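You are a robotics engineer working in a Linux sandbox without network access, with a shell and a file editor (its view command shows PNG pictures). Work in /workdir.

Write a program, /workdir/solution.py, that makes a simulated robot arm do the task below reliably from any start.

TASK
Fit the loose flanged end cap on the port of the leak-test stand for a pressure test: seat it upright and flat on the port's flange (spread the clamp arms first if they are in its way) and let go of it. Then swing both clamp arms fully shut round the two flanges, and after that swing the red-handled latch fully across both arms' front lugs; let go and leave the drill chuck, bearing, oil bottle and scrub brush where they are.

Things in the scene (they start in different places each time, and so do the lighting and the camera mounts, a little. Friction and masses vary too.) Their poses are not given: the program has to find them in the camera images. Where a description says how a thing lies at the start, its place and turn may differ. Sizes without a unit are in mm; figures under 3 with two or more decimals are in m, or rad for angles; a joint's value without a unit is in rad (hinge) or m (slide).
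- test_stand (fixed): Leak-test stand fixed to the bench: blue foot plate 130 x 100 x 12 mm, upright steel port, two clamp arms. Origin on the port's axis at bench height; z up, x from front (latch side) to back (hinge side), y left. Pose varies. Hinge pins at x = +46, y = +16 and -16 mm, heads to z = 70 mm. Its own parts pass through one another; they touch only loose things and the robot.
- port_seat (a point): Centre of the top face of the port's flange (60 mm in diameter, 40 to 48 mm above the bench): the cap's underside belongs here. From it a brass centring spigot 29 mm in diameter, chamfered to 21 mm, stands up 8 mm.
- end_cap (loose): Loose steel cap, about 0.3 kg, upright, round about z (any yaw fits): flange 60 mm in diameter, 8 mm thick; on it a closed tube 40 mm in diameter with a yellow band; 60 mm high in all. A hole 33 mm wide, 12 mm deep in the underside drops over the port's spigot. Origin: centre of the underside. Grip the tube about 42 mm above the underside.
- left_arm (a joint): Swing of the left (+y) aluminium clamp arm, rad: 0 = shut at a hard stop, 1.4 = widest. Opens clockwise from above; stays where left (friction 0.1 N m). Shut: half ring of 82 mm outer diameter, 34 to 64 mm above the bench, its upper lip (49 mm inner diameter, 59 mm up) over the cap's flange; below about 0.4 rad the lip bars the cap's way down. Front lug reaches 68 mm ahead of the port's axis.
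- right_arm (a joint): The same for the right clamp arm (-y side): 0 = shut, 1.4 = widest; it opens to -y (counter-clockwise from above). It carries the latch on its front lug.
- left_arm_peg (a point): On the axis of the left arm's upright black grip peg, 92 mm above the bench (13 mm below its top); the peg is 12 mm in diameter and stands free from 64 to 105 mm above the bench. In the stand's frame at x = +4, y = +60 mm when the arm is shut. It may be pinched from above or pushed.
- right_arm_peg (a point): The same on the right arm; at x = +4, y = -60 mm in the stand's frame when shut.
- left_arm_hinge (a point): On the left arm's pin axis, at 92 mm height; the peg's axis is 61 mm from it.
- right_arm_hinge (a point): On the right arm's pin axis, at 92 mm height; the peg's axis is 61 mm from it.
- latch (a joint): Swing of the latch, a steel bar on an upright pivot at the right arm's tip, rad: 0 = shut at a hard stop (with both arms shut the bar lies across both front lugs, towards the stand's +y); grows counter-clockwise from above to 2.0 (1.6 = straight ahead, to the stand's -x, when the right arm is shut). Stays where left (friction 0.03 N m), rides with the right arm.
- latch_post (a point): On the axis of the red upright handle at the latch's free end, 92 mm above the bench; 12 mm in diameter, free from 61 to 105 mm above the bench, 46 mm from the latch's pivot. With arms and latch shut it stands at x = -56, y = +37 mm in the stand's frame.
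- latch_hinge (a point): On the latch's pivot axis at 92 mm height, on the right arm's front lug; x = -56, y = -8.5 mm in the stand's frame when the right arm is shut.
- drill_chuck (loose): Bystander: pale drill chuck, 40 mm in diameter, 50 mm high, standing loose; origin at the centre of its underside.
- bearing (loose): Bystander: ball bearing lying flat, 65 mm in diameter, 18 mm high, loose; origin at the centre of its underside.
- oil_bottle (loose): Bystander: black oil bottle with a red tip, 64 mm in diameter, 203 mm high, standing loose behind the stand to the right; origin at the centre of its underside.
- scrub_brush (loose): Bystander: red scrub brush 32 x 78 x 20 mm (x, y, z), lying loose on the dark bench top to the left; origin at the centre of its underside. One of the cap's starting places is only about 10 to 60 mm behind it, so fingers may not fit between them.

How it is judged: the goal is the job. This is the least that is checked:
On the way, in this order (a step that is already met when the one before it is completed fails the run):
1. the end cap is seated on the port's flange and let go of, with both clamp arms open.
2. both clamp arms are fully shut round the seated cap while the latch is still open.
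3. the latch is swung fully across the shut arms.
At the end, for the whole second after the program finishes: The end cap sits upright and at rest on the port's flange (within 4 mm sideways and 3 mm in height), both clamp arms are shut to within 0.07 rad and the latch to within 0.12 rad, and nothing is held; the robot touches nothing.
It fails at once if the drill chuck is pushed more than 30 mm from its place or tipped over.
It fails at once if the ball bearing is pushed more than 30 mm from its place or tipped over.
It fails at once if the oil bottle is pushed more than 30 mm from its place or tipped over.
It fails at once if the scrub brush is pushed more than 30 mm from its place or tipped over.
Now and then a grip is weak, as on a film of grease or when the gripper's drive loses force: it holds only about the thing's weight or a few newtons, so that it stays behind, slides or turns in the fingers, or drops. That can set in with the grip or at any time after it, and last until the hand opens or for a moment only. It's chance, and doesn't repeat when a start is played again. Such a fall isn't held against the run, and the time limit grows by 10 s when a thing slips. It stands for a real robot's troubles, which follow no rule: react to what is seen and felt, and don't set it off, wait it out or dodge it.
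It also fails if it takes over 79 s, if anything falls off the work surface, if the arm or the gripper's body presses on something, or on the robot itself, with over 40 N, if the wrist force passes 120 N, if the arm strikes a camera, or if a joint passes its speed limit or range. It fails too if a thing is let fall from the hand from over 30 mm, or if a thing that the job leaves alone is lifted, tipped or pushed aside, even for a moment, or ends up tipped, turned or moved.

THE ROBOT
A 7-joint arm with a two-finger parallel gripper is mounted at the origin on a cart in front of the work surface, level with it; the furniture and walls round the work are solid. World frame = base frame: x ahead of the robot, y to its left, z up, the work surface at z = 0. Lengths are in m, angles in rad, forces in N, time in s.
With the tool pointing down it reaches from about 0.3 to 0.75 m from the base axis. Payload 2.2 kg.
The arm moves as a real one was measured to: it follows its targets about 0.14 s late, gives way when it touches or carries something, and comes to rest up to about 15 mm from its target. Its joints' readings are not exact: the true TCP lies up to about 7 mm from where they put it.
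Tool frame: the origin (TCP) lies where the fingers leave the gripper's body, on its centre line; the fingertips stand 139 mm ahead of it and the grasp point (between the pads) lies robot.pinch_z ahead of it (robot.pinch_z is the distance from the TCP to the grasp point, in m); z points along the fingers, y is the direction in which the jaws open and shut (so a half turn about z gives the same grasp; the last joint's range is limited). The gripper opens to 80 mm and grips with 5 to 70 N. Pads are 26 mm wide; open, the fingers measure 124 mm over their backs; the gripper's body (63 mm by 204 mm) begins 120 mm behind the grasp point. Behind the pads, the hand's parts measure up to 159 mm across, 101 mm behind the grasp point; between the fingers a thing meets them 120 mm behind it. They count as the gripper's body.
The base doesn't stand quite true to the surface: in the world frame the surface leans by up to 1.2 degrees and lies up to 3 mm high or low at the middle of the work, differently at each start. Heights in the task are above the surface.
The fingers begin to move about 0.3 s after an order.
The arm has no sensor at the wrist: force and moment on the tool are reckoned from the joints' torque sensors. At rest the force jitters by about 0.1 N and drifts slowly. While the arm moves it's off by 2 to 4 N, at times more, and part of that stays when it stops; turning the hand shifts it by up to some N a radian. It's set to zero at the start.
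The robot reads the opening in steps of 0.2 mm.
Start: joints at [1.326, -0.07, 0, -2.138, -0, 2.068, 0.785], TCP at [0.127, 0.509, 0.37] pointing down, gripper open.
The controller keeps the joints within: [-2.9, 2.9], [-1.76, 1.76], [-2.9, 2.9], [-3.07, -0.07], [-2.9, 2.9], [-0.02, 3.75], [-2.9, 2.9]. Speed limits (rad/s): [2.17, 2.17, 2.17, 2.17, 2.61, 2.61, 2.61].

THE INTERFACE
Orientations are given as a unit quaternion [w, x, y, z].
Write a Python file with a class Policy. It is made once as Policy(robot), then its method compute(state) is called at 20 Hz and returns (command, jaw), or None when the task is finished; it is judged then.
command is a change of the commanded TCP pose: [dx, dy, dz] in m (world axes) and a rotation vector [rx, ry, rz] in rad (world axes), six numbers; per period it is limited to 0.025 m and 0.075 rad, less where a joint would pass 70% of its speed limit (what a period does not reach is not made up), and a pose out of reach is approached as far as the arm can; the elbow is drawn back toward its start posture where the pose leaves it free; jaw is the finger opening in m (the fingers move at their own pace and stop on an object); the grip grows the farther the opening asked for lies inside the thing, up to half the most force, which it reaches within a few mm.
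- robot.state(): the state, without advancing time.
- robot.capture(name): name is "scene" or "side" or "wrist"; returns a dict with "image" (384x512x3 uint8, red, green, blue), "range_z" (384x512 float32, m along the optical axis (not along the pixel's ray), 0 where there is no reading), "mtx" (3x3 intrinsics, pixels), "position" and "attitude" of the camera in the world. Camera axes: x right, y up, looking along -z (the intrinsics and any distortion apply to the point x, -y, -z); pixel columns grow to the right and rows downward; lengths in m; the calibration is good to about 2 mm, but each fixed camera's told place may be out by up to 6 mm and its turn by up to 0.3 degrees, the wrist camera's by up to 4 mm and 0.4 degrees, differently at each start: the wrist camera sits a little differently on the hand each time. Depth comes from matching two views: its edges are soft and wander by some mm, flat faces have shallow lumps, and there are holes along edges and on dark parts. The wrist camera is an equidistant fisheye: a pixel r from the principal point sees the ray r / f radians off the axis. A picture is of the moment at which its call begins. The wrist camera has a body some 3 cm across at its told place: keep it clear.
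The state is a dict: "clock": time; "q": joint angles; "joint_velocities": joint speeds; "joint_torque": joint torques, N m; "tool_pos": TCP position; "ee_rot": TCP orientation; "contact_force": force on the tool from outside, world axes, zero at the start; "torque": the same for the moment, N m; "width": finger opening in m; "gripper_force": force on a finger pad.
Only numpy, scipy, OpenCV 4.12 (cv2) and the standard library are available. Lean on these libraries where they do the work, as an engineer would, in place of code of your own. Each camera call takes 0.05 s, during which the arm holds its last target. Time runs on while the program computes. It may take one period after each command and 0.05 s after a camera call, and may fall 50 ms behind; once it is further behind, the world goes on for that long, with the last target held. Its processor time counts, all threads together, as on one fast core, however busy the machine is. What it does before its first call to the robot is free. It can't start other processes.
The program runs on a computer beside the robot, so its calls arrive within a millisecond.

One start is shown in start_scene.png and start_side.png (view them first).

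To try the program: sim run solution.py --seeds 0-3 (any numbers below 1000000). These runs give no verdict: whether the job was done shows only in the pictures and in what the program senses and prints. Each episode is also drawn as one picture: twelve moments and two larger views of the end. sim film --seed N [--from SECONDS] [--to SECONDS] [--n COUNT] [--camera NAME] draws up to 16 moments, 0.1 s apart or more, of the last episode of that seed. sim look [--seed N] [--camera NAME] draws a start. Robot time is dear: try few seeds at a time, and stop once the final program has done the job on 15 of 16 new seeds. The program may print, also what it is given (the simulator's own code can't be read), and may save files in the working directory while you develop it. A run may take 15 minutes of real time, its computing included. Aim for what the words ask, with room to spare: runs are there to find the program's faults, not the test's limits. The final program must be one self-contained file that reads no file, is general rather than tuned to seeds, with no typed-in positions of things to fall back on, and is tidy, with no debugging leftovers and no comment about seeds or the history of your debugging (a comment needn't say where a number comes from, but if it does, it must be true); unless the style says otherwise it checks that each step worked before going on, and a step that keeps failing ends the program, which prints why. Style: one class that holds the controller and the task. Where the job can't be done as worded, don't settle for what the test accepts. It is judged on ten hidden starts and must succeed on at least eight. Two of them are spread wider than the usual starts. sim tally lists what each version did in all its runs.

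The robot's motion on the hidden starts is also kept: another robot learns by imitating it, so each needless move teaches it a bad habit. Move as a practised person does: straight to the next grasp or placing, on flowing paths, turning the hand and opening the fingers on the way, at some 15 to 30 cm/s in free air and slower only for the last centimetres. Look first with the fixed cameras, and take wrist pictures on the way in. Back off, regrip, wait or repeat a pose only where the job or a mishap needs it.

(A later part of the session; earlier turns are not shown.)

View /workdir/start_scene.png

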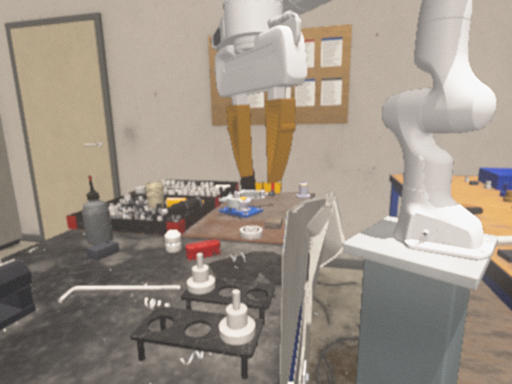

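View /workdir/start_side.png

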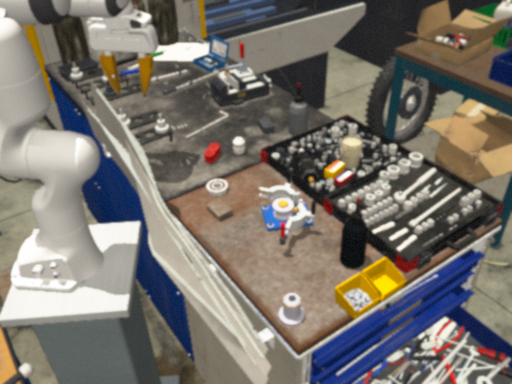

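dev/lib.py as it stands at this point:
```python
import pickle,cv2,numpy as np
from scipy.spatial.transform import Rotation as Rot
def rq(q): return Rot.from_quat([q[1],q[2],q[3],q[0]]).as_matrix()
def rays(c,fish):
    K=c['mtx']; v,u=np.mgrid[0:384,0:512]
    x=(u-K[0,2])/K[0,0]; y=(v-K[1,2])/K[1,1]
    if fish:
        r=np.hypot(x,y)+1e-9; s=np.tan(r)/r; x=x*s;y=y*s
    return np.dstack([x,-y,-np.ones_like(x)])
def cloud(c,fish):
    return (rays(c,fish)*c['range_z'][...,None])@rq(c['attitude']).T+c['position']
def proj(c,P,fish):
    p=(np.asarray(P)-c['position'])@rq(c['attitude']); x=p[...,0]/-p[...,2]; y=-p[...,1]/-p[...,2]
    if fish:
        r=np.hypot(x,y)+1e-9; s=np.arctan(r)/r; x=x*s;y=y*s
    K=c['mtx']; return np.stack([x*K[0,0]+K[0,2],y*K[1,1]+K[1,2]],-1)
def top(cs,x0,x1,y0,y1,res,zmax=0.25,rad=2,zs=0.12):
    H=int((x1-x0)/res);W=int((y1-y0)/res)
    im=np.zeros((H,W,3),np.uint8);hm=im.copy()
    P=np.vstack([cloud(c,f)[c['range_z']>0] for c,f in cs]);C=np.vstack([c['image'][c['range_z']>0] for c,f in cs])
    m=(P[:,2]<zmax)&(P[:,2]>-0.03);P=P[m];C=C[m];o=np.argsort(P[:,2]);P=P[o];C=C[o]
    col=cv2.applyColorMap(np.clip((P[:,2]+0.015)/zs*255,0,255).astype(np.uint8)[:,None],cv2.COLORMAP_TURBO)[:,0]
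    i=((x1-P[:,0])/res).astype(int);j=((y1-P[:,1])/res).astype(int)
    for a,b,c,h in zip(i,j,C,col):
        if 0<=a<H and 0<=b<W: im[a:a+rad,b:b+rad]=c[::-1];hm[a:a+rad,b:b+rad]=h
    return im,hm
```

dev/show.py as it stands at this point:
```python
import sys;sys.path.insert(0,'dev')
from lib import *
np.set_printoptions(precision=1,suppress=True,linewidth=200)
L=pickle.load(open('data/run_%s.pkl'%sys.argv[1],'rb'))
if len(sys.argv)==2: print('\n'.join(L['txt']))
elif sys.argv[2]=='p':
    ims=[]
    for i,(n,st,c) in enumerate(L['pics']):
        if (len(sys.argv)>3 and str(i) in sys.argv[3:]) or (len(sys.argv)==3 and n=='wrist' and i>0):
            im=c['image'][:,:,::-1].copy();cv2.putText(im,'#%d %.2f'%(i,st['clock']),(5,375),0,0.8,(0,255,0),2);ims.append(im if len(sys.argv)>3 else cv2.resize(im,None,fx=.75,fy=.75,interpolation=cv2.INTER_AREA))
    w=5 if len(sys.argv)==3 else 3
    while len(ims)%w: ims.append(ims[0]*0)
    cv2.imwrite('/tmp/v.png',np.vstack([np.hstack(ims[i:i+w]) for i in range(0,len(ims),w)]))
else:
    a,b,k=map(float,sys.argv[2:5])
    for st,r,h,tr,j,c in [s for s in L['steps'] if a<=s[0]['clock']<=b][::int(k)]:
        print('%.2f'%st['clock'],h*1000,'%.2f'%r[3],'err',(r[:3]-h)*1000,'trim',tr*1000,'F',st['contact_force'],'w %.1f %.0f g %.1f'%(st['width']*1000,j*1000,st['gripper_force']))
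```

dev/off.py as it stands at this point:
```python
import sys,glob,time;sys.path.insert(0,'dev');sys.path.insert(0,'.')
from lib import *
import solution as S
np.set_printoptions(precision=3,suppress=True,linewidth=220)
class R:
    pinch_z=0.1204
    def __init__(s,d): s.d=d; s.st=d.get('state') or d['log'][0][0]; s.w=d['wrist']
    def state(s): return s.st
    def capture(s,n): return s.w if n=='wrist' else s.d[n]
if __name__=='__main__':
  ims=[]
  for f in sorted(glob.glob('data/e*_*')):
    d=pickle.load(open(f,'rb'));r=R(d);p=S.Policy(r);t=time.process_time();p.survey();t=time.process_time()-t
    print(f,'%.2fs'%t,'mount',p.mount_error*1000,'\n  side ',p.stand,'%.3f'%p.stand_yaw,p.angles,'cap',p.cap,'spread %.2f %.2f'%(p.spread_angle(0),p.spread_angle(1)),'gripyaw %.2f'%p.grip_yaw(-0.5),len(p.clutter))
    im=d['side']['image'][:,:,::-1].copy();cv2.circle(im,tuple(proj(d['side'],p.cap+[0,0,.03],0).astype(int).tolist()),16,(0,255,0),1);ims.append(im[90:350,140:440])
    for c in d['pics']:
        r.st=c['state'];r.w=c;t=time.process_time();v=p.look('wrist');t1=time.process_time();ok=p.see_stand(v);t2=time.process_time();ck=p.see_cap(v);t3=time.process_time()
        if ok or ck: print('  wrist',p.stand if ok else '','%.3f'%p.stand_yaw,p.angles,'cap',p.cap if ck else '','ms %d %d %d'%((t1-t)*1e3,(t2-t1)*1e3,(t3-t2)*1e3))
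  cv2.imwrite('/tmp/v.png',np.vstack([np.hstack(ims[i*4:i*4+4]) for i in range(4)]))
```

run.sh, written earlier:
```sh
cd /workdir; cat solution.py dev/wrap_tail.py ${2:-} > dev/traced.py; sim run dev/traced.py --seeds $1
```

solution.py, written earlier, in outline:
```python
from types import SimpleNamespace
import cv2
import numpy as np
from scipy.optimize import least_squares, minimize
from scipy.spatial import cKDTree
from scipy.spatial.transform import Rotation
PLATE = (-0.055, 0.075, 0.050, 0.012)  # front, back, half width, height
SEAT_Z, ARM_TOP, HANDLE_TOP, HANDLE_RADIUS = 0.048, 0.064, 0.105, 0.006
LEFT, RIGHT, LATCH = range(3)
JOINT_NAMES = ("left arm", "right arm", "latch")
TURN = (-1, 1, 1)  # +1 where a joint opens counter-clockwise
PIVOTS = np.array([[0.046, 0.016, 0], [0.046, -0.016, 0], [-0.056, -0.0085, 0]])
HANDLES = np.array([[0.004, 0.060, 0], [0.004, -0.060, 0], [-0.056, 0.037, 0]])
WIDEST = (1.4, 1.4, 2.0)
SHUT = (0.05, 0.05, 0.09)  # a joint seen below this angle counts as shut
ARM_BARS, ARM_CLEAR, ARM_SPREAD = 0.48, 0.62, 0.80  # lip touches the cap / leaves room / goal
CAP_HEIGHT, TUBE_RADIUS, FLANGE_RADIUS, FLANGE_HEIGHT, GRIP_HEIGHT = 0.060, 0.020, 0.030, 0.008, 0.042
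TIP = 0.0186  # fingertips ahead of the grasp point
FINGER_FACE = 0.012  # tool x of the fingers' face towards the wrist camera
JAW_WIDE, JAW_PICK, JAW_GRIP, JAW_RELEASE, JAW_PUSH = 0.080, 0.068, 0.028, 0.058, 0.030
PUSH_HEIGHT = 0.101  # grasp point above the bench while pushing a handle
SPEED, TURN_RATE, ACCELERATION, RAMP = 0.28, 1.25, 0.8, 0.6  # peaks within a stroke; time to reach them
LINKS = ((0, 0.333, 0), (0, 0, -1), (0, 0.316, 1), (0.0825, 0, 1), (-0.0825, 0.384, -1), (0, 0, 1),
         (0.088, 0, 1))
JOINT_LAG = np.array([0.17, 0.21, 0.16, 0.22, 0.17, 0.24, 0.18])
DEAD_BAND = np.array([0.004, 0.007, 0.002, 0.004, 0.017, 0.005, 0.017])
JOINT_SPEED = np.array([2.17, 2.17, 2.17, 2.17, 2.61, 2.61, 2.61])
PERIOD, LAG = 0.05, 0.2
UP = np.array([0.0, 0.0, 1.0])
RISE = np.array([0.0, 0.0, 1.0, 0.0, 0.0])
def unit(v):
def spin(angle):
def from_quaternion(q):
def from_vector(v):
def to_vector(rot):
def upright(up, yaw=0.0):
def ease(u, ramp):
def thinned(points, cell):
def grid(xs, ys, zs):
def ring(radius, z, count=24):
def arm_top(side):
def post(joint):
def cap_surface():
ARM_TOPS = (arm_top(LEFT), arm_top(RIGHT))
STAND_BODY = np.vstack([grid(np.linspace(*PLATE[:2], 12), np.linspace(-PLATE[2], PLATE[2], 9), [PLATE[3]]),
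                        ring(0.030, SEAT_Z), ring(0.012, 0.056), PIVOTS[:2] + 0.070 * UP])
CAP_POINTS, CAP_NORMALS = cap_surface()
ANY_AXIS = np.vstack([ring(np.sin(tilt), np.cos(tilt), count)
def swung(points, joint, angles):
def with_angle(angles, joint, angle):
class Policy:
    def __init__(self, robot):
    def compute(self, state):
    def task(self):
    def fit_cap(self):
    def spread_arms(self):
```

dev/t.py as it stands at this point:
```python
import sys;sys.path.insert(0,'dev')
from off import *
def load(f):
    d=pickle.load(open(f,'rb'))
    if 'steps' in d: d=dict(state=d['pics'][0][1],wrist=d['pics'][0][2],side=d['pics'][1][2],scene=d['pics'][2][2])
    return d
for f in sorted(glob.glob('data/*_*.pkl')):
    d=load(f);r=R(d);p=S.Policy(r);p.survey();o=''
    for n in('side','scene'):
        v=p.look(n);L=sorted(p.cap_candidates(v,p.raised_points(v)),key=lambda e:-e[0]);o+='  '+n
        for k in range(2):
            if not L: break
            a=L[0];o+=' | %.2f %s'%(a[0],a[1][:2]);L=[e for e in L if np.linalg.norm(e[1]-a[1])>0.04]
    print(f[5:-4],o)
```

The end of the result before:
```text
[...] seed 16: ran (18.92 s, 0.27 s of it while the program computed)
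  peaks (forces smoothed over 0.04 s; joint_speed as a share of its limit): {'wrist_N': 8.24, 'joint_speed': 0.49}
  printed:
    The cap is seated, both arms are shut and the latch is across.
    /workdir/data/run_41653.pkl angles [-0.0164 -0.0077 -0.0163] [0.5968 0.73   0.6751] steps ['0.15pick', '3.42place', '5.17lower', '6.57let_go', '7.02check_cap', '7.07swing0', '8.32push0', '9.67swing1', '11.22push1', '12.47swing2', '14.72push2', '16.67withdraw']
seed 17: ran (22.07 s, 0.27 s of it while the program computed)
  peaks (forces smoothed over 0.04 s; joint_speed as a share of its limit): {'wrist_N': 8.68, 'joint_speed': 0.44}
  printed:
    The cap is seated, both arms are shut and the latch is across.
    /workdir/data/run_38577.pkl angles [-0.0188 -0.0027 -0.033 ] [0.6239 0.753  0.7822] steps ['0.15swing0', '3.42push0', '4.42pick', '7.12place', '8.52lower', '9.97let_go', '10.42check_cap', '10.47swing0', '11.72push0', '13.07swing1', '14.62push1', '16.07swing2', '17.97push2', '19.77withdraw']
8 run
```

```bash
cd /workdir; cat > dev/summ.py <<'E'
import sys,glob,os;sys.path.insert(0,'dev')
from lib import *
np.set_printoptions(precision=1,suppress=True,linewidth=200)
for f in sorted(glob.glob('data/run_*'),key=os.path.getmtime)[-int(sys.argv[1]):]:
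    L=pickle.load(open(f,'rb'));S=L['steps']
    g=[s[0]['gripper_force'] for s in S if s[4]==0.028 and 0.034<s[0]['width']<0.0378][2:]
    h=[float(l.split(']')[0].split()[-1])*1e3 for l in L['txt'] if 'see_held_cap' in l]
    bad=[l.split()[1]+l.split()[2] for l in L['txt'] if 'False' in l and ('see_cap' in l or 'held' in l)]
    q=np.array([s[0]['q'] for s in S]);fs=[l for l in L['txt'] if 'find_stand' in l][0].split(']')[1:3]
    la=[l for l in L['txt'] if 'see_stand' in l and 'True' in l];low=[l for l in L['txt'] if '<< lower' in l]
    # lateral error when the cap enters the spigot
    t=float(low[0].split()[0]) if low else 0;e=[np.linalg.norm((s[1][:3]-s[2])[:2])*1e3 for s in S if t-0.5<s[0]['clock']<t-0.01]
    print(f[9:-4],'gmin %.1f'%min(g),'held z',np.array(h),bad,'q7max %.2f'%q[:,6].max(),'seat err',np.array(e[::2]),''.join(fs))
E
python3 dev/summ.py 16
cat > dev/inject.py <<'E'
_P2 = Policy
class Policy(_P2):
    _t = None
    def compute(s, st):
        out = _P2.compute(s, st)
        if out is None: return out
        if s._t is None and st['gripper_force'] > 15:
            k = int(s.log['pics'][1][2]['position'][0] * 1e5)
            s._t = st['clock'] + DELAYS.get(k, 1.0); print('inject at', s._t)
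        if s._t is not None and s._t <= st['clock'] < s._t + 0.3: return out[0], 0.042
        return out
E
(cat dev/inject.py; echo "DELAYS={40722:-0.1,37785:0.85,39019:0.5,41791:1.2,40404:2.3,40907:1.45}") > dev/inj1.py; bash dev/run.sh 10-15 dev/inj1.py | grep -v drawn
```

```text
36076 gmin 35.0 held z [42.4 42.4 42.3 42.4 42.3] [] q7max 2.76 seat err [0.4 0.7 1.6 2.4 0.6]  0.064 [0.3747 0.8964 1.412 
39925 gmin 35.0 held z [41.1 41.1 41.  41. ] ['see_cap#3', 'see_cap#4', 'see_cap#5'] q7max 2.76 seat err [3.9 0.7 3.2 3.  3. ]  -0.347 [0.7029 1.0653 1.3136
39786 gmin 35.0 held z [40.7 40.8 40.7 40.5] [] q7max 2.76 seat err [0.3 0.4 0.4 0.6 0.4]  -0.28 [0.7906 0.8502 1.6736
39647 gmin 35.0 held z [39.8 39.8 39.8 39.7] [] q7max 2.75 seat err [1.6 1.5 1.5 1.3 0.4]  -0.039 [1.141  0.9185 1.4794
40880 gmin 35.0 held z [39.9 39.9 39.9 39.8] [] q7max 2.75 seat err [0.7 0.7 0.8 0.8 0.6]  -0.103 [0.3644 0.8575 1.3071
37307 gmin 35.0 held z [40.2 40.3 40.2 40.2 40.1] [] q7max 2.74 seat err [0.6 0.7 0.5 0.5 0.3]  -0.158 [0.5364 1.0327 1.0091
41507 gmin 35.0 held z [40.5 40.4 40.3 40.2] [] q7max 2.75 seat err [1.1 0.8 1.1 0.8 0.1]  0.264 [1.0431 0.8218 1.4105
41144 gmin 35.0 held z [40.5 40.5 40.5 40.4] [] q7max 2.71 seat err [1.5 1.4 1.2 1.5 0.7]  0.202 [0.8946 1.0745 1.5815
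40722 gmin 35.0 held z [40.2 40.1 40.2 40.2] [] q7max 2.73 seat err [0.6 0.9 0.7 0.9 0.9]  -0.271 [0.7044 0.8641 1.5016
39019 gmin 35.0 held z [41.2 41.2 41.3 41.3] ['see_cap#5'] q7max 2.79 seat err [0.6 0.3 0.5 0.6 0.4]  -0.327 [0.4831 0.9694 1.4752
41791 gmin 35.0 held z [40.8 40.8 40.8 40.8] ['see_cap#5'] q7max 2.75 seat err [1.  1.  0.7 0.9 0.7]  -0.145 [0.3938 1.0589 1.4348
37785 gmin 35.0 held z [40.2 40.3 40.2 40.3 40.2] [] q7max 2.78 seat err [0.4 0.1 0.2 0.2 0.6]  -0.346 [0.4291 1.1092 1.1681
40404 gmin 35.0 held z [40.2 40.1 40.1 40.2] [] q7max 2.37 seat err [1.3 1.2 1.1 0.9 1.2]  0.267 [0.8038 0.9333 1.5639
41653 gmin 35.0 held z [40.4 40.4 40.3 40.4] [] q7max 2.77 seat err [1.2 1.8 0.9 1.6 1.2]  -0.091 [0.8335 0.7757 1.6739
40907 gmin 35.0 held z [40.2 40.3 40.3 40.4 40.3] [] q7max 2.73 seat err [1.3 1.  0.6 0.7 0.3]  -0.358 [0.7338 0.8888 1.5529
38577 gmin 35.0 held z [41.  40.9 40.9 41.1 40.9] [] q7max 2.73 seat err [0.7 0.7 0.6 0.7 0.5]  -0.072 [0.4963 0.8961 1.3103
seed 10: ran (24.11 s, 0.76 s of it while the program computed)
  peaks (forces smoothed over 0.04 s; joint_speed as a share of its limit): {'wrist_N': 7.48, 'joint_speed': 0.47}
  printed:
    inject at 3.0
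    The cap is seated, both arms are shut and the latch is across.
    /workdir/data/run_40722.pkl angles [-0.0145 -0.0103 -0.0062] [0.551  0.7626 0.6963] steps ['0.15pick', '3.10place', '3.80lower', '3.85let_go', '4.60check_cap', '4.65find_lost_cap', '6.64pick', '8.34place', '10.34lower', '11.79let_go', '12.24check_cap', '12.29swing0', '13.54push0', '14.89swing1', '16.44push1', '17.89swing2', '19.84push2', '21.74withdraw']
seed 11: ran (39.3 s, 1.45 s of it while the program computed)
  peaks (forces smoothed over 0.04 s; joint_speed as a share of its limit): {'wrist_N': 10.85, 'joint_speed': 0.73}
  printed:
    inject at 8.4083
    The cap is seated, both arms are shut and the latch is across.
    /workdir/data/run_37785.pkl angles [-0.0121 -0.0097 -0.0141] [0.5255 0.7491 0.7574] steps ['0.15swing0', '3.56push0', '4.56pick', '7.56place', '9.23lower', '9.28let_go', '10.03check_cap', '10.08find_lost_cap', '11.85pick', '14.32stand_cap_up', '17.02lower', '18.52let_go', '21.62check_cap', '21.67find_lost_cap', '22.07pick', '23.52place', '25.82lower', '27.27let_go', '27.73check_cap', '27.77swing0', '28.98push0', '30.43swing1', '32.02push1', '33.52swing2', '35.17push2', '36.98withdraw']
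seed 12: ran (40.08 s, 1.18 s of it while the program computed)
  peaks (forces smoothed over 0.04 s; joint_speed as a share of its limit): {'wrist_N': 8.54, 'joint_speed': 0.64}
  printed:
    inject at 7.925
    The cap is seated, both arms are shut and the latch is across.
    /workdir/data/run_39019.pkl angles [-0.0209 -0.0108 -0.035 ] [0.5818 0.7484 0.5404] steps ['0.15swing0', '3.52push0', '4.42pick', '7.42place', '8.72lower', '8.78let_go', '9.53check_cap', '9.57find_lost_cap', '10.03pick', '12.56stand_cap_up', '16.36lower', '17.76let_go', '20.86check_cap', '20.91find_lost_cap', '21.59pick', '23.01place', '26.51lower', '27.91let_go', '28.36check_cap', '28.41swing0', '29.66push0', '31.06swing1', '32.61push1', '34.01swing2', '35.86push2', '37.71withdraw']
seed 13: ran (27.97 s, 0.87 s of it while the program computed)
  peaks (forces smoothed over 0.04 s; joint_speed as a share of its limit): {'wrist_N': 7.22, 'joint_speed': 0.48}
  printed:
    inject at 8.7333
    The cap is seated, both arms are shut and the latch is across.
    /workdir/data/run_41791.pkl angles [-0.0133 -0.006  -0.016 ] [0.6478 0.7243 0.7205] steps ['0.15swing0', '3.48push0', '4.53pick', '7.53place', '9.38lower', '9.53let_go', '10.28check_cap', '10.33find_lost_cap', '10.81pick', '12.96place', '14.01lower', '15.36let_go', '15.81check_cap', '15.86swing0', '17.16push0', '18.56swing1', '20.11push1', '21.66swing2', '23.71push2', '25.61withdraw']
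seed 14: ran (15.5 s, 2.7 s of it while the program computed)
  peaks (forces smoothed over 0.04 s; joint_speed as a share of its limit): {'wrist_N': 4.04, 'joint_speed': 0.27}
  printed:
    inject at 5.4833
    Stopped: the cap is lost: no camera sees it
    /workdir/data/run_40404.pkl angles [0.7745 0.9816 1.5444] [0.6799 0.8191 0.9378] steps ['0.15pick', '3.18place', '5.58lower', '6.28let_go', '7.03check_cap', '7.08find_lost_cap']
seed 15: ran (24.62 s, 1.32 s of it while the program computed)
  peaks (forces smoothed over 0.04 s; joint_speed as a share of its limit): {'wrist_N': 6.6, 'joint_speed': 0.45}
  printed:
    inject at 4.6167
    The cap is seated, both arms are shut and the latch is across.
    /workdir/data/run_40907.pkl angles [-0.0183 -0.0077 -0.0282] [0.6061 0.7159 0.67  ] steps ['0.15pick', '3.17place', '5.12lower', '5.42let_go', '6.17check_cap', '6.22find_lost_cap', '8.35pick', '10.25place', '10.85lower', '12.20let_go', '12.65check_cap', '12.70swing0', '13.95push0', '15.35swing1', '16.95push1', '18.30swing2', '20.50push2', '22.25withdraw']
6 run
```

```bash
cd /workdir; python3 dev/show.py 40404 | tail -32 | cut -c1-200; python3 dev/show.py 40404 p; cp /tmp/v.png /tmp/v2.png; python3 dev/show.py 37785 | grep -v locate_cap | sed -n 14,64p | cut -c1-170; python3 dev/show.py 37785 p; sim tally | tail -3
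```

View /tmp/v2.png

View /tmp/v.png

```text
 5.33      see_held_cap #7 True [ 0.0001 -0.0001  0.0401] [-0.0077  0.0051 -1.    ]
 5.33      see_stand #7 True [ 0.5367 -0.0246  0.0044] 0.245 [0.8136 0.9531 1.538 ] [0.68 0.52 0.47]
 5.58      locate_cap #8 (array([0.5203, 0.0388, 0.1288]), array([-0.0178,  0.0056,  0.9998]))
 5.58      see_held_cap #8 True [-0.0001 -0.0003  0.0401] [-0.0038  0.0068 -1.    ]
 5.58      see_stand #8 True [ 0.5364 -0.0247  0.0042] 0.238 [0.8136 0.9637 1.5866] [0.68 0.72 0.71]
 5.58 >> lower
 5.93      locate_cap #9 (array([ 0.5323, -0.0233,  0.1218]), array([-0.0277,  0.0153,  0.9995]))
 5.93      see_held_cap #9 True [ 0.0008 -0.0002  0.0503] [-0.0104  0.006  -0.9999]
 5.93      see_stand #9 True [ 0.5354 -0.0246  0.0037] 0.247 [0.8136 0.9714 1.5533] [0.68 0.75 0.89]
 6.23      halt #9 None [ 0.5339 -0.023   0.1341] [ 0.5  3.7 -0.2]
 6.23 << lower None hand [ 0.5339 -0.023   0.1341] F [ 0.5  3.7 -0.2] w 0.031396
 6.28 >> let_go
 7.03 << let_go [ 0.5344 -0.0238  0.1288] hand [ 0.5349 -0.0222  0.1338] F [-0.7  1.7 -1.7] w 0.068637
 7.03 << place [ 0.5344 -0.0238  0.1288] hand [ 0.5349 -0.0222  0.1338] F [-0.7  1.7 -1.7] w 0.068637
 7.03 >> check_cap
 7.08      cap_is_seated #11 False
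 7.08 >> find_lost_cap
 7.13      see_stand #12 True [ 0.5359 -0.0247  0.0037] 0.263 [0.7996 0.9762 1.5444] [0.68 0.82 0.94]
 7.13      locate_cap #12 None
 7.59      find_cap #14 False [ 0.4398  0.4831 -0.0005]
 8.67      see_stand #15 True [ 0.5362 -0.0255  0.0042] 0.254 [0.802  0.9816 1.5444] [0.68 0.82 0.94]
 8.67      locate_cap #15 None
 9.07      find_cap #17 False [ 0.4398  0.4831 -0.0005]
10.05      see_stand #18 True [ 0.5362 -0.0269  0.0042] 0.244 [0.7955 0.9816 1.5444] [0.68 0.82 0.94]
10.05      locate_cap #18 None
10.43      find_cap #20 False [ 0.4398  0.4831 -0.0005]
11.66      see_stand #21 True [ 0.537  -0.0267  0.0054] 0.243 [0.8026 0.9816 1.5444] [0.68 0.82 0.94]
11.66      locate_cap #21 None
11.98      find_cap #23 False [ 0.4398  0.4831 -0.0005]
13.57      see_stand #24 True [ 0.5355 -0.0266  0.0035] 0.224 [0.7745 0.9816 1.5444] [0.68 0.82 0.94]
13.57      locate_cap #24 None
13.97      find_cap #26 False [ 0.4398  0.4831 -0.0005]
 6.31      see_cap #6 True [ 0.5261 -0.213   0.0003] [-0.0027  0.0097  0.9999]
 6.31      grip_turn #6 (np.float64(-1.7079198409056386), np.float64(0.0))
 6.66      see_cap #7 True [ 0.5258 -0.2131  0.    ] [-0.0024  0.0098  0.9999]
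 7.56 << pick True hand [ 0.5261 -0.2125  0.0403] F [0.1 3.5 3.5] w 0.037408
 7.56 >> place
 8.51      see_held_cap #8 True [-0.0008 -0.      0.0403] [ 0.0068  0.0107 -0.9999]
 8.86      see_held_cap #9 True [-0.0022  0.0013  0.0541] [ 0.0185 -0.0207 -0.9996]
 8.86      see_stand #9 False [ 0.5575  0.0554 -0.0011] -0.356 [0.76   1.1092 1.1681] [0. 0. 0.]
 9.11      see_held_cap #10 False [-0.0022  0.0013  0.0541] [ 0.0185 -0.0207 -0.9996]
 9.11      see_stand #10 False [ 0.5575  0.0554 -0.0011] -0.356 [0.76   1.1092 1.1681] [0. 0. 0.]
 9.23 >> lower
 9.23 << lower None hand [0.553  0.0358 0.1705] F [1.2 4.9 1.1] w 0.03006
 9.28 >> let_go
10.03 << let_go [0.5529 0.0392 0.1718] hand [0.5578 0.058  0.1818] F [-1.5  5.5  2.6] w 0.068637
10.03 << place [0.5529 0.0392 0.1718] hand [0.5578 0.058  0.1818] F [-1.5  5.5  2.6] w 0.068637
10.03 >> check_cap
10.08      cap_is_seated #12 False
10.08 >> find_lost_cap
10.13      see_stand #13 True [ 0.5568  0.0561 -0.0012] -0.334 [0.7799 1.0328 1.1696] [0.7  0.7  0.88]
10.55      find_cap #15 False [ 0.5258 -0.2131  0.    ]
11.37      see_stand #16 True [ 0.5567  0.0567 -0.0011] -0.336 [0.7815 1.0391 1.1573] [0.7  0.71 0.88]
11.85      see_cap #17 True [ 0.5624 -0.0603  0.0299] [-0.048  -0.9809 -0.1886]
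11.85 << find_lost_cap None hand [0.5574 0.0897 0.1902] F [1.5 2.9 0.7] w 0.079993
11.85 << check_cap False hand [0.5574 0.0897 0.1902] F [1.5 2.9 0.7] w 0.079993
11.85 >> pick
11.85      grip_turn #17 (np.float64(-1.6197132963275553), np.float64(0.6))
12.57      see_cap #18 True [ 0.5619 -0.0599  0.029 ] [-0.0646 -0.9821 -0.1769]
12.57      grip_turn #18 (np.float64(-1.636445814156064), np.float64(0.6))
12.92      see_cap #19 True [ 0.5607 -0.0587  0.0284] [-0.059  -0.9816 -0.1815]
12.92      grip_turn #19 (np.float64(-1.6364458141560614), np.float64(0.6))
13.27      see_cap #20 True [ 0.5601 -0.0582  0.0283] [-0.0529 -0.9824 -0.179 ]
14.32 << pick True hand [ 0.5591 -0.0988  0.0263] F [0.1 1.8 0.4] w 0.037073999999999996
14.32 >> stand_cap_up
16.12      see_held_cap #21 True [-0.0317  0.0003  0.0273] [ 0.8603 -0.0103 -0.5097]
17.02 >> lower
17.37      see_held_cap #22 True [-0.0318  0.0001  0.0271] [ 0.8615 -0.0005 -0.5077]
18.52      halt #22 None [ 0.5221 -0.2067  0.0495] [-15.1   1.8  14.9]
18.52 << lower None hand [ 0.5221 -0.2067  0.0495] F [-15.1   1.8  14.9] w 0.036072
18.52 >> let_go
19.17 << let_go [ 0.5221 -0.2067  0.0495] hand [ 0.5236 -0.2069  0.0479] F [-4.5  0.7 -1.4] w 0.0668
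21.62 << stand_cap_up [ 0.5221 -0.2067  0.0495] hand [ 0.5136 -0.199   0.1452] F [-4.1  1.2 -0.5] w 0.079993
21.62 >> check_cap
21.67      cap_is_seated #23 False
21.67 >> find_lost_cap
21.72      see_stand #24 True [ 0.5568  0.0564 -0.0045] -0.335 [0.7815 1.0705 1.1606] [0.   0.76 0.93]
22.07      see_cap #25 True [ 0.5254 -0.2119  0.0004] [-0.0094  0.0195  0.9998]
22.07 << find_lost_cap None hand [ 0.5213 -0.2047  0.1406] F [-0.6  0.4  0.4] w 0.079993
22.07 << check_cap False hand [ 0.5213 -0.2047  0.1406] F [-0.6  0.4  0.4] w 0.079993
22.07 >> pick
22.07      grip_turn #25 (np.float64(0.21600266997120748), np.float64(0.0))
22.18      see_cap #26 True [ 0.5249 -0.2118  0.0004] [-0.0081  0.0197  0.9998]
version 6, dev/traced.py: 8 runs, on seeds 10-17; peak wrist force 9 N, highest fall 0 mm, largest shift of a thing to be left alone 0 mm
version 7, dev/traced.py: 6 runs, on seeds 10-15; peak wrist force 11 N, highest fall 54 mm, largest shift of a thing to be left alone 0 mm
The program as it stands hasn't run.
```

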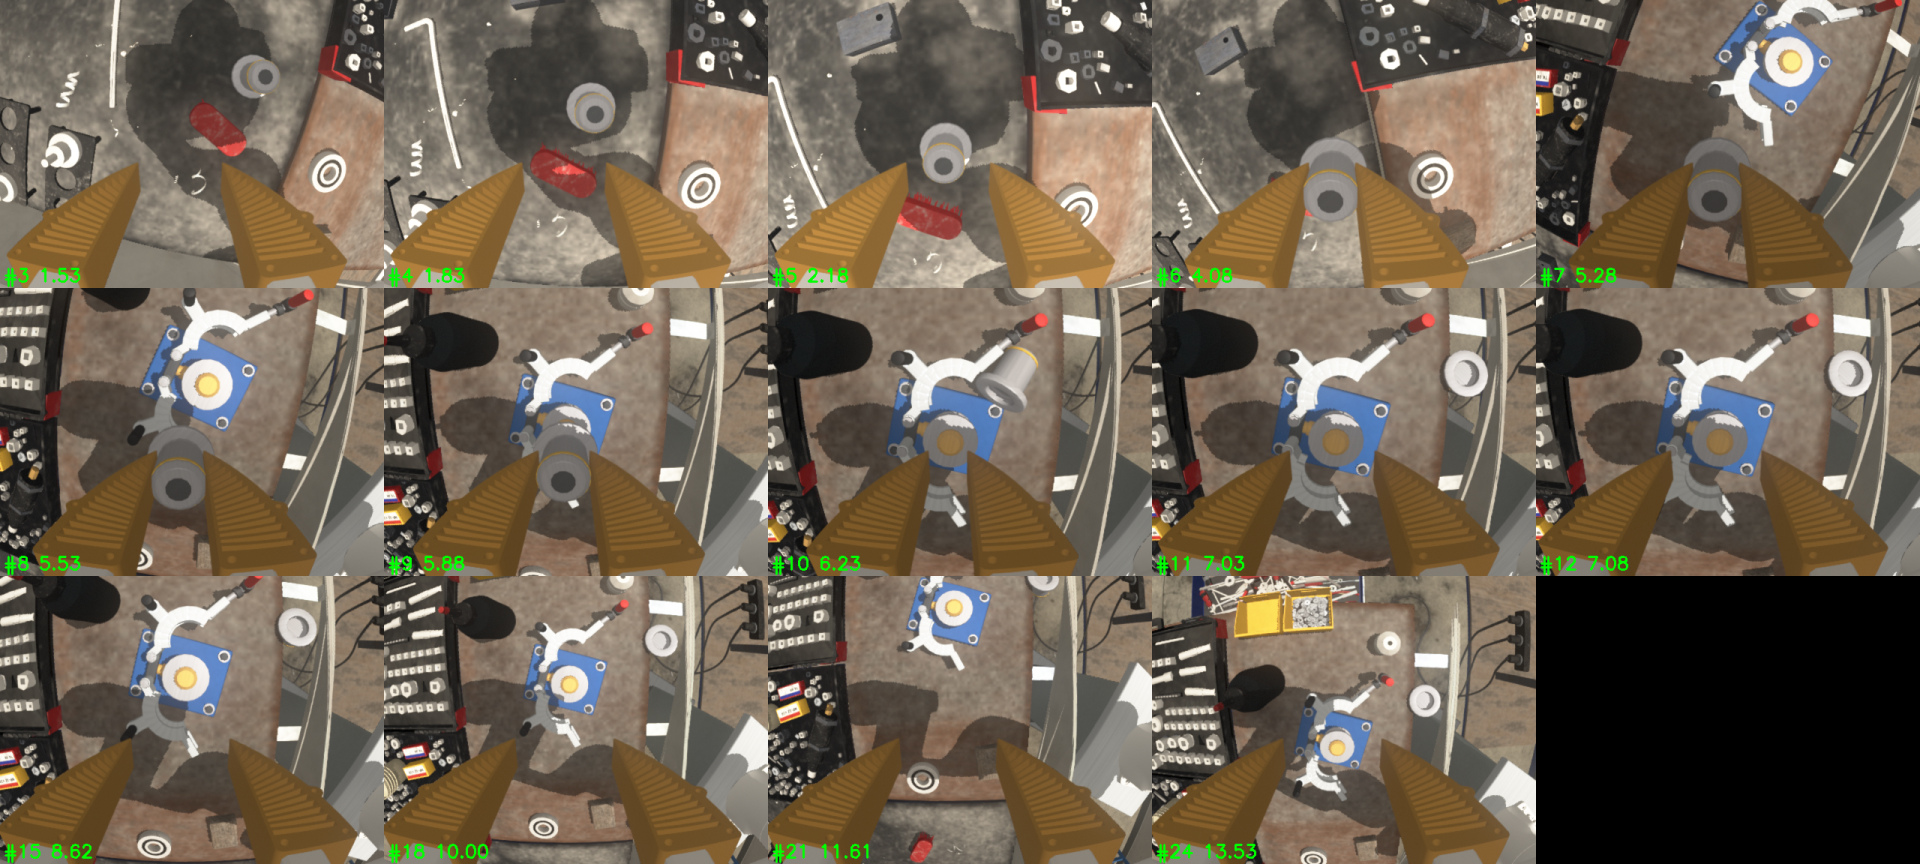

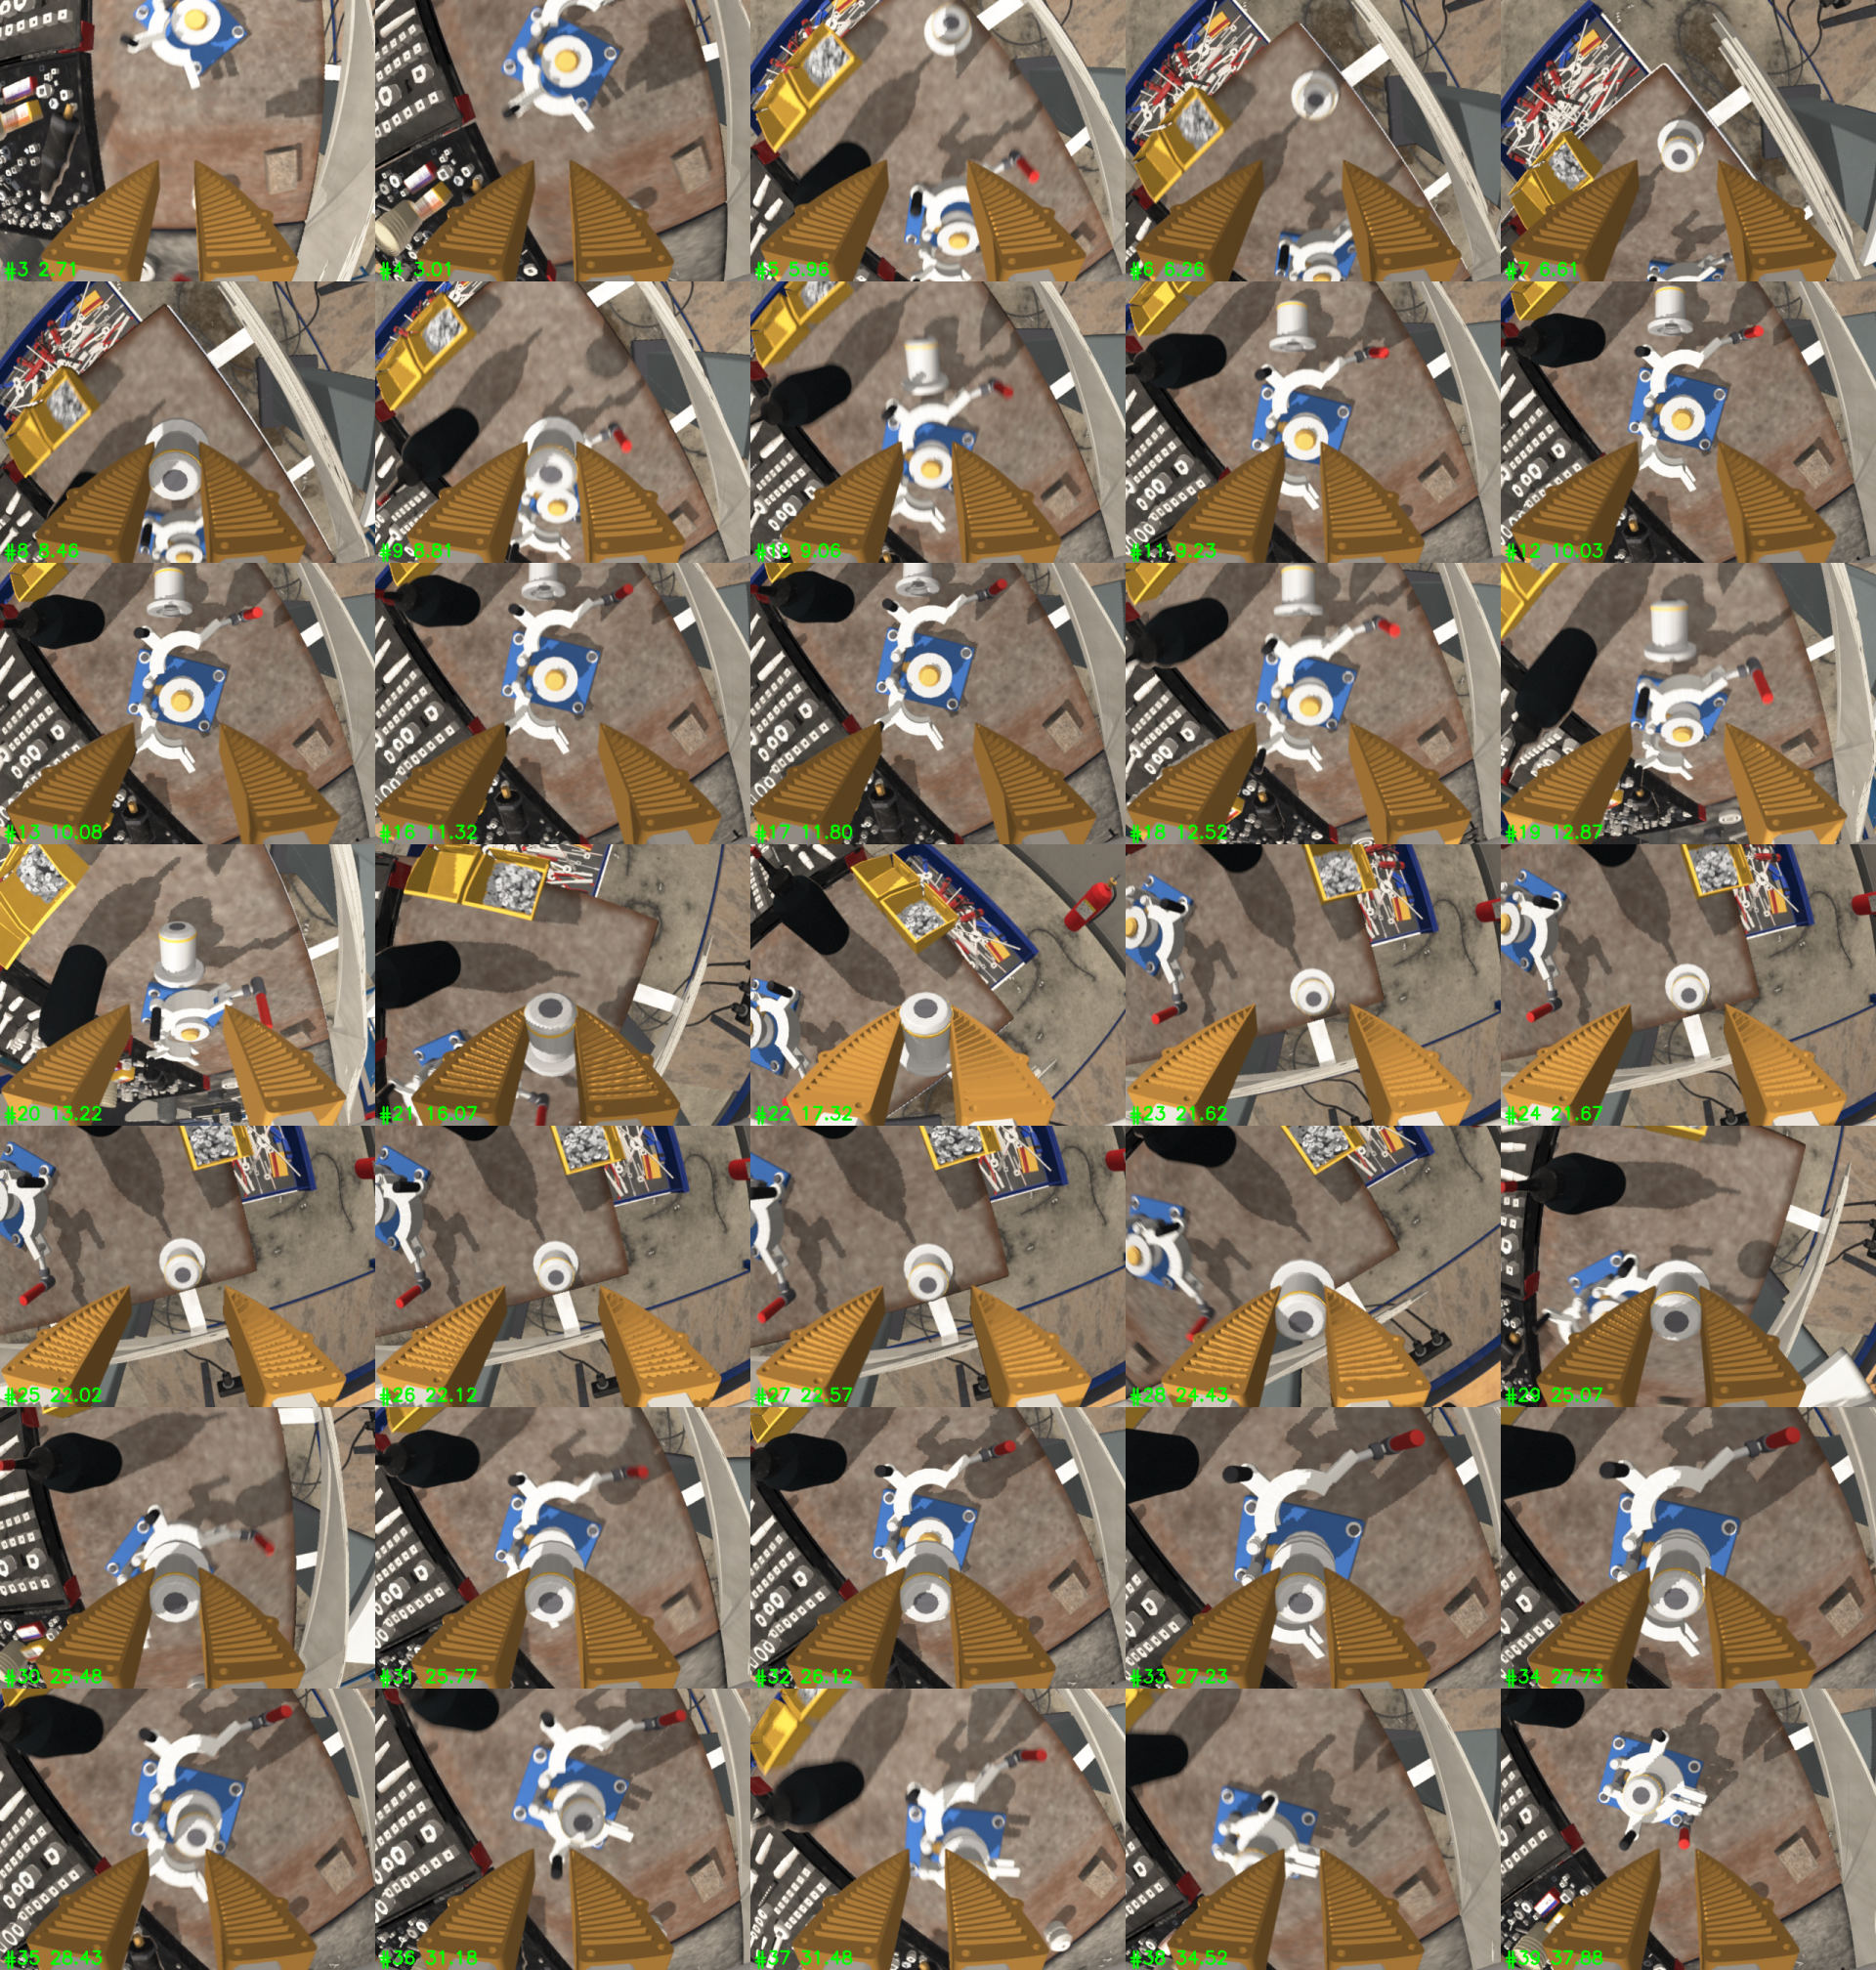

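```bash
cd /workdir; cat > dev/t3.py <<'E'
import sys;sys.path.insert(0,'dev')
from off import *
from solution import *
exec(open('dev/t.py').read().split('for f in')[0].split('import *')[1])
rows=[]
for f in sorted(glob.glob('data/*_*.pkl'),key=lambda f:f.split('_')[1][:4]):
    raw=pickle.load(open(f,'rb'));d=load(f);r=R(d);p=S.Policy(r);p.survey();side=np.r_[p.stand[:2],p.stand_yaw,p.angles]
    c=p.clutter;b=c[(c[:,2]>0.08)&(c[:,0]>0.55)&(c[:,1]<0.15)&(c[:,1]>-0.3)&(np.linalg.norm(c[:,:2]-p.stand[:2],axis=1)>0.1)];bc=np.median(b[b[:,2]>0.15],0)
    rooms=[p.room(p.push_pose(1,a,p.angles[1],0),c) for a in (p.angles[1],p.angles[1]/2)]
    if 'steps' in raw:
        t=[float(l.split()[0]) for l in raw['txt'] if 'push0' in l][0];pics=[(st,c) for n,st,c in raw['pics'] if n=='wrist' and st['clock']<t]
    else: pics=[(c['state'],c) for c in raw['pics']]
    best=None
    for st,c in pics:
        r.st=st;r.w=c
        if p.see_stand(p.look('wrist')) and p.sureness[0]>0.65 and best is None: best=np.r_[p.stand[:2],p.stand_yaw,p.angles]
    if best is None: continue
    rows.append(side-best)
    print(f[5:-4].ljust(10),best,'side err',side-best,'bottle',bc[:2],'rel',((bc-p.stand)@spin(p.stand_yaw))[:2],b[:,2].max().round(3),np.array(rooms))
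print(np.mean(rows,0),np.std(rows,0),np.abs(rows).max(0))
E
OMP_NUM_THREADS=1 python3 dev/t3.py; python3 - <<'E'
import pickle,numpy as np
np.set_printoptions(precision=2,suppress=True)
for k in ('37785','39019'):
    S=pickle.load(open('/workdir/data/run_%s.pkl'%k,'rb'))['steps'];v=np.array([s[0]['joint_velocities'] for s in S]);q=np.array([s[0]['q'] for s in S])
    i=abs(v).max(1).argmax();print(S[i][0]['clock'],v[i],q.min(0),q.max(0));print(v[i-6:i+6])
E
```

```text
16.7667 [ 0.   -0.    0.14 -0.1   1.73  0.31 -1.89] [-0.5  -0.17 -0.34 -2.57 -0.16  1.99 -1.78] [ 1.33  0.54  0.12 -1.83  1.93  3.12  2.78]
[[-0.06 -0.19 -0.12 -0.66  0.28  1.13 -1.12]
 [-0.04 -0.15 -0.06 -0.56  0.81  1.01 -1.47]
 [-0.01 -0.11 -0.01 -0.45  1.12  0.8  -1.7 ]
 [ 0.   -0.08  0.02 -0.35  1.31  0.65 -1.79]
 [ 0.   -0.05  0.06 -0.26  1.5   0.52 -1.85]
 [ 0.   -0.02  0.1  -0.18  1.64  0.41 -1.89]
 [ 0.   -0.    0.14 -0.1   1.73  0.31 -1.89]
 [-0.   -0.    0.16 -0.04  1.77  0.22 -1.88]
 [ 0.   -0.    0.18  0.    1.78  0.16 -1.86]
 [ 0.   -0.01  0.19 -0.    1.78  0.14 -1.84]
 [-0.   -0.01  0.18  0.01  1.75  0.1  -1.81]
 [ 0.   -0.    0.17  0.04  1.67  0.04 -1.74]]
15.4083 [ 0.5  -0.14 -0.46 -0.24  0.9   0.25 -1.68] [ 0.15 -0.19 -0.31 -2.64 -0.09  1.85 -1.8 ] [ 1.33  0.53  0.22 -1.91  0.94  2.7   2.79]
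[[ 0.26 -0.27 -0.19 -0.52  0.55  0.76 -1.57]
 [ 0.32 -0.29 -0.24 -0.54  0.62  0.69 -1.62]
 [ 0.37 -0.29 -0.28 -0.52  0.69  0.57 -1.56]
 [ 0.42 -0.27 -0.33 -0.45  0.76  0.49 -1.59]
 [ 0.46 -0.23 -0.39 -0.37  0.81  0.43 -1.64]
 [ 0.49 -0.18 -0.43 -0.3   0.86  0.34 -1.67]
 [ 0.5  -0.14 -0.46 -0.24  0.9   0.25 -1.68]
 [ 0.51 -0.1  -0.48 -0.19  0.91  0.18 -1.67]
 [ 0.5  -0.07 -0.48 -0.15  0.91  0.11 -1.65]
 [ 0.5  -0.05 -0.48 -0.11  0.9   0.05 -1.62]
 [ 0.48 -0.03 -0.48 -0.07  0.88 -0.   -1.58]
 [ 0.46 -0.01 -0.47 -0.04  0.87  0.   -1.55]]
Traceback (most recent call last):
  File "/workdir/dev/t3.py", line 11, in <module>
    t=[float(l.split()[0]) for l in raw['txt'] if 'push0' in l][0];pics=[(st,c) for n,st,c in raw['pics'] if n=='wrist' and st['clock']<t]
      ~~~~~~~~~~~~~~~~~~~~~~~~~~~~~~~~~~~~~~~~~~~~~~~~~~~~~~~~~^^^
IndexError: list index out of range
```

```bash
cd /workdir; sed -i "s/if 'push0' in l\]\[0\]/if 'push0' in l or 'lower' in l][0]/" dev/t3.py; OMP_NUM_THREADS=1 python3 dev/t3.py
```

```text
run_36076  [0.486 0.103 0.046 0.374 0.901 1.42 ] side err [ 0.001 -0.001  0.014  0.002  0.    -0.003] bottle [ 0.674 -0.007] rel [ 0.183 -0.12 ] 0.161 [0.02 0.02]
ex_3607    [0.485 0.102 0.046 0.364 0.925 1.422] side err [ 0.003 -0.001  0.029  0.032 -0.039 -0.019] bottle [ 0.673 -0.008] rel [ 0.184 -0.119] 0.161 [0.02 0.02]
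e2_37307   [ 0.527  0.065 -0.196  0.532  1.051  1.123] side err [-0.006  0.001  0.036  0.004 -0.017 -0.11 ] bottle [ 0.662 -0.04 ] rel [ 0.154 -0.077] 0.163 [0.001 0.02 ]
run_37307  [ 0.527  0.066 -0.196  0.534  1.033  1.009] side err [-0.007  0.     0.039  0.002  0.     0.   ] bottle [ 0.663 -0.04 ] rel [ 0.154 -0.076] 0.162 [0.001 0.02 ]
run_37785  [ 0.558  0.055 -0.352  0.418  1.109  1.168] side err [-0.003  0.002  0.006  0.011  0.     0.   ] bottle [ 0.687 -0.063] rel [ 0.163 -0.065] 0.167 [0.004 0.02 ]
e2_37785   [ 0.558  0.055 -0.348  0.407  1.061  1.198] side err [-0.003  0.003  0.008  0.02   0.038 -0.019] bottle [ 0.688 -0.06 ] rel [ 0.162 -0.067] 0.166 [0.005 0.02 ]
ex_3802    [ 0.548  0.031 -0.337  0.956  1.05   1.47 ] side err [-0.007  0.001  0.011  0.017 -0.     0.043] bottle [ 0.695 -0.058] rel [ 0.17  -0.034] 0.159 [0.02 0.02]
run_38577  [ 0.549  0.105 -0.112  0.461  0.896  1.31 ] side err [-0.007 -0.007  0.041  0.035  0.     0.   ] bottle [ 0.699 -0.059] rel [ 0.169 -0.146] 0.164 [0.02 0.02]
e2_39019   [ 0.52   0.121 -0.246  0.574  0.826  1.46 ] side err [-0.009  0.     0.021  0.022  0.023  0.   ] bottle [ 0.673 -0.069] rel [ 0.195 -0.147] 0.163 [0.02 0.02]
run_39019  [ 0.52   0.12  -0.234  0.57   0.969  1.475] side err [-0.007  0.005 -0.093 -0.087  0.     0.   ] bottle [ 0.674 -0.069] rel [ 0.195 -0.147] 0.162 [0.02 0.02]
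run_39647  [ 0.525  0.094 -0.083  1.086  0.919  1.479] side err [0.004 0.002 0.044 0.055 0.    0.   ] bottle [ 0.683 -0.058] rel [ 0.173 -0.134] 0.152 [0.02 0.02]
e2_39647   [ 0.525  0.093 -0.101  1.07   0.981  1.541] side err [ 0.004  0.004  0.057  0.065 -0.044 -0.097] bottle [ 0.683 -0.059] rel [ 0.173 -0.135] 0.153 [0.02 0.02]
e2_39786   [ 0.55   0.063 -0.298  0.778  0.905  1.623] side err [-0.005 -0.007  0.023  0.023 -0.063  0.056] bottle [ 0.687 -0.059] rel [ 0.166 -0.078] 0.161 [0.02 0.02]
run_39786  [ 0.551  0.064 -0.293  0.771  0.85   1.674] side err [-0.005 -0.007  0.013  0.019  0.     0.   ] bottle [ 0.688 -0.06 ] rel [ 0.168 -0.078] 0.163 [0.02 0.02]
run_39925  [ 0.505  0.173 -0.31   0.787  1.065  1.314] side err [ 0.001  0.006 -0.037 -0.084  0.     0.   ] bottle [ 0.69  -0.034] rel [ 0.239 -0.142] 0.16 [0.02 0.02]
ex_3992    [ 0.507  0.172 -0.287  0.789  0.991  1.306] side err [-0.002  0.007 -0.062 -0.083  0.085  0.   ] bottle [ 0.69  -0.034] rel [ 0.238 -0.146] 0.161 [0.02 0.02]
e2_40404   [ 0.539 -0.025  0.24   0.829  0.93   1.564] side err [-0.006  0.001  0.031 -0.021  0.     0.   ] bottle [ 0.692 -0.055] rel [ 0.143 -0.068] 0.163 [0.004 0.02 ]
run_40404  [ 0.537 -0.025  0.245  0.814  0.953  1.538] side err [-0.004  0.002  0.022 -0.01  -0.02   0.026] bottle [ 0.691 -0.054] rel [ 0.143 -0.064] 0.162 [0.004 0.02 ]
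e2_40722   [ 0.579  0.042 -0.249  0.703  0.834  1.339] side err [-0.006  0.002 -0.026  0.002  0.038  0.158] bottle [ 0.697 -0.068] rel [ 0.142 -0.077] 0.158 [0.009 0.02 ]
run_40880  [ 0.508  0.035 -0.158  0.349  0.858  1.307] side err [-0.005  0.002  0.056  0.016  0.     0.   ] bottle [0.68  0.007] rel [ 0.176 -0.   ] 0.159 [0.02 0.02]
e2_40880   [ 0.51   0.034 -0.156  0.37   0.828  1.323] side err [-0.008  0.002  0.075  0.02   0.     0.   ] bottle [0.678 0.008] rel [0.173 0.001] 0.16 [0.02 0.02]
e2_40907   [ 0.535  0.067 -0.331  0.755  0.778  1.667] side err [-0.005  0.002  0.002  0.     0.065 -0.136] bottle [0.666 0.017] rel [ 0.142 -0.008] 0.159 [0.02 0.02]
run_41144  [0.489 0.049 0.185 0.875 1.074 1.582] side err [-0.008  0.008  0.017  0.02   0.     0.   ] bottle [ 0.719 -0.048] rel [ 0.206 -0.139] 0.161 [0.02 0.02]
e2_41144   [0.493 0.047 0.192 0.92  1.068 1.588] side err [-0.011  0.01   0.015 -0.018  0.     0.   ] bottle [ 0.718 -0.049] rel [ 0.206 -0.139] 0.161 [0.02 0.02]
ex_4134    [0.555 0.074 0.296 0.526 0.925 1.643] side err [ 0.002 -0.007  0.003  0.023  0.026 -0.135] bottle [ 0.69  -0.048] rel [ 0.092 -0.157] 0.162 [0.008 0.005]
e2_41507   [0.47  0.12  0.189 0.989 0.837 1.418] side err [-0.    -0.01   0.085  0.068 -0.026  0.   ] bottle [ 0.713 -0.057] rel [ 0.204 -0.224] 0.16 [0.02 0.02]
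run_41507  [0.469 0.122 0.197 1.016 0.898 1.405] side err [ 0.001 -0.011  0.067  0.027 -0.077  0.005] bottle [ 0.713 -0.058] rel [ 0.208 -0.22 ] 0.16 [0.02 0.02]
run_41653  [ 0.506 -0.016 -0.134  0.807  0.776  1.674] side err [-0.001 -0.005  0.043  0.026  0.     0.   ] bottle [ 0.696 -0.029] rel [0.191 0.009] 0.158 [0.02 0.02]
e2_41791   [ 0.566  0.014 -0.184  0.346  1.086  1.427] side err [-0.005 -0.001  0.042  0.052 -0.029  0.   ] bottle [ 0.698 -0.069] rel [ 0.145 -0.059] 0.159 [0.001 0.02 ]
run_41791  [ 0.567  0.015 -0.176  0.36   1.059  1.435] side err [-0.006 -0.001  0.031  0.034  0.     0.   ] bottle [ 0.699 -0.069] rel [ 0.146 -0.058] 0.161 [0.   0.02]
[-0.004  0.     0.02   0.01  -0.001 -0.008] [0.004 0.005 0.037 0.038 0.032 0.054] [0.011 0.011 0.093 0.087 0.085 0.158]
```

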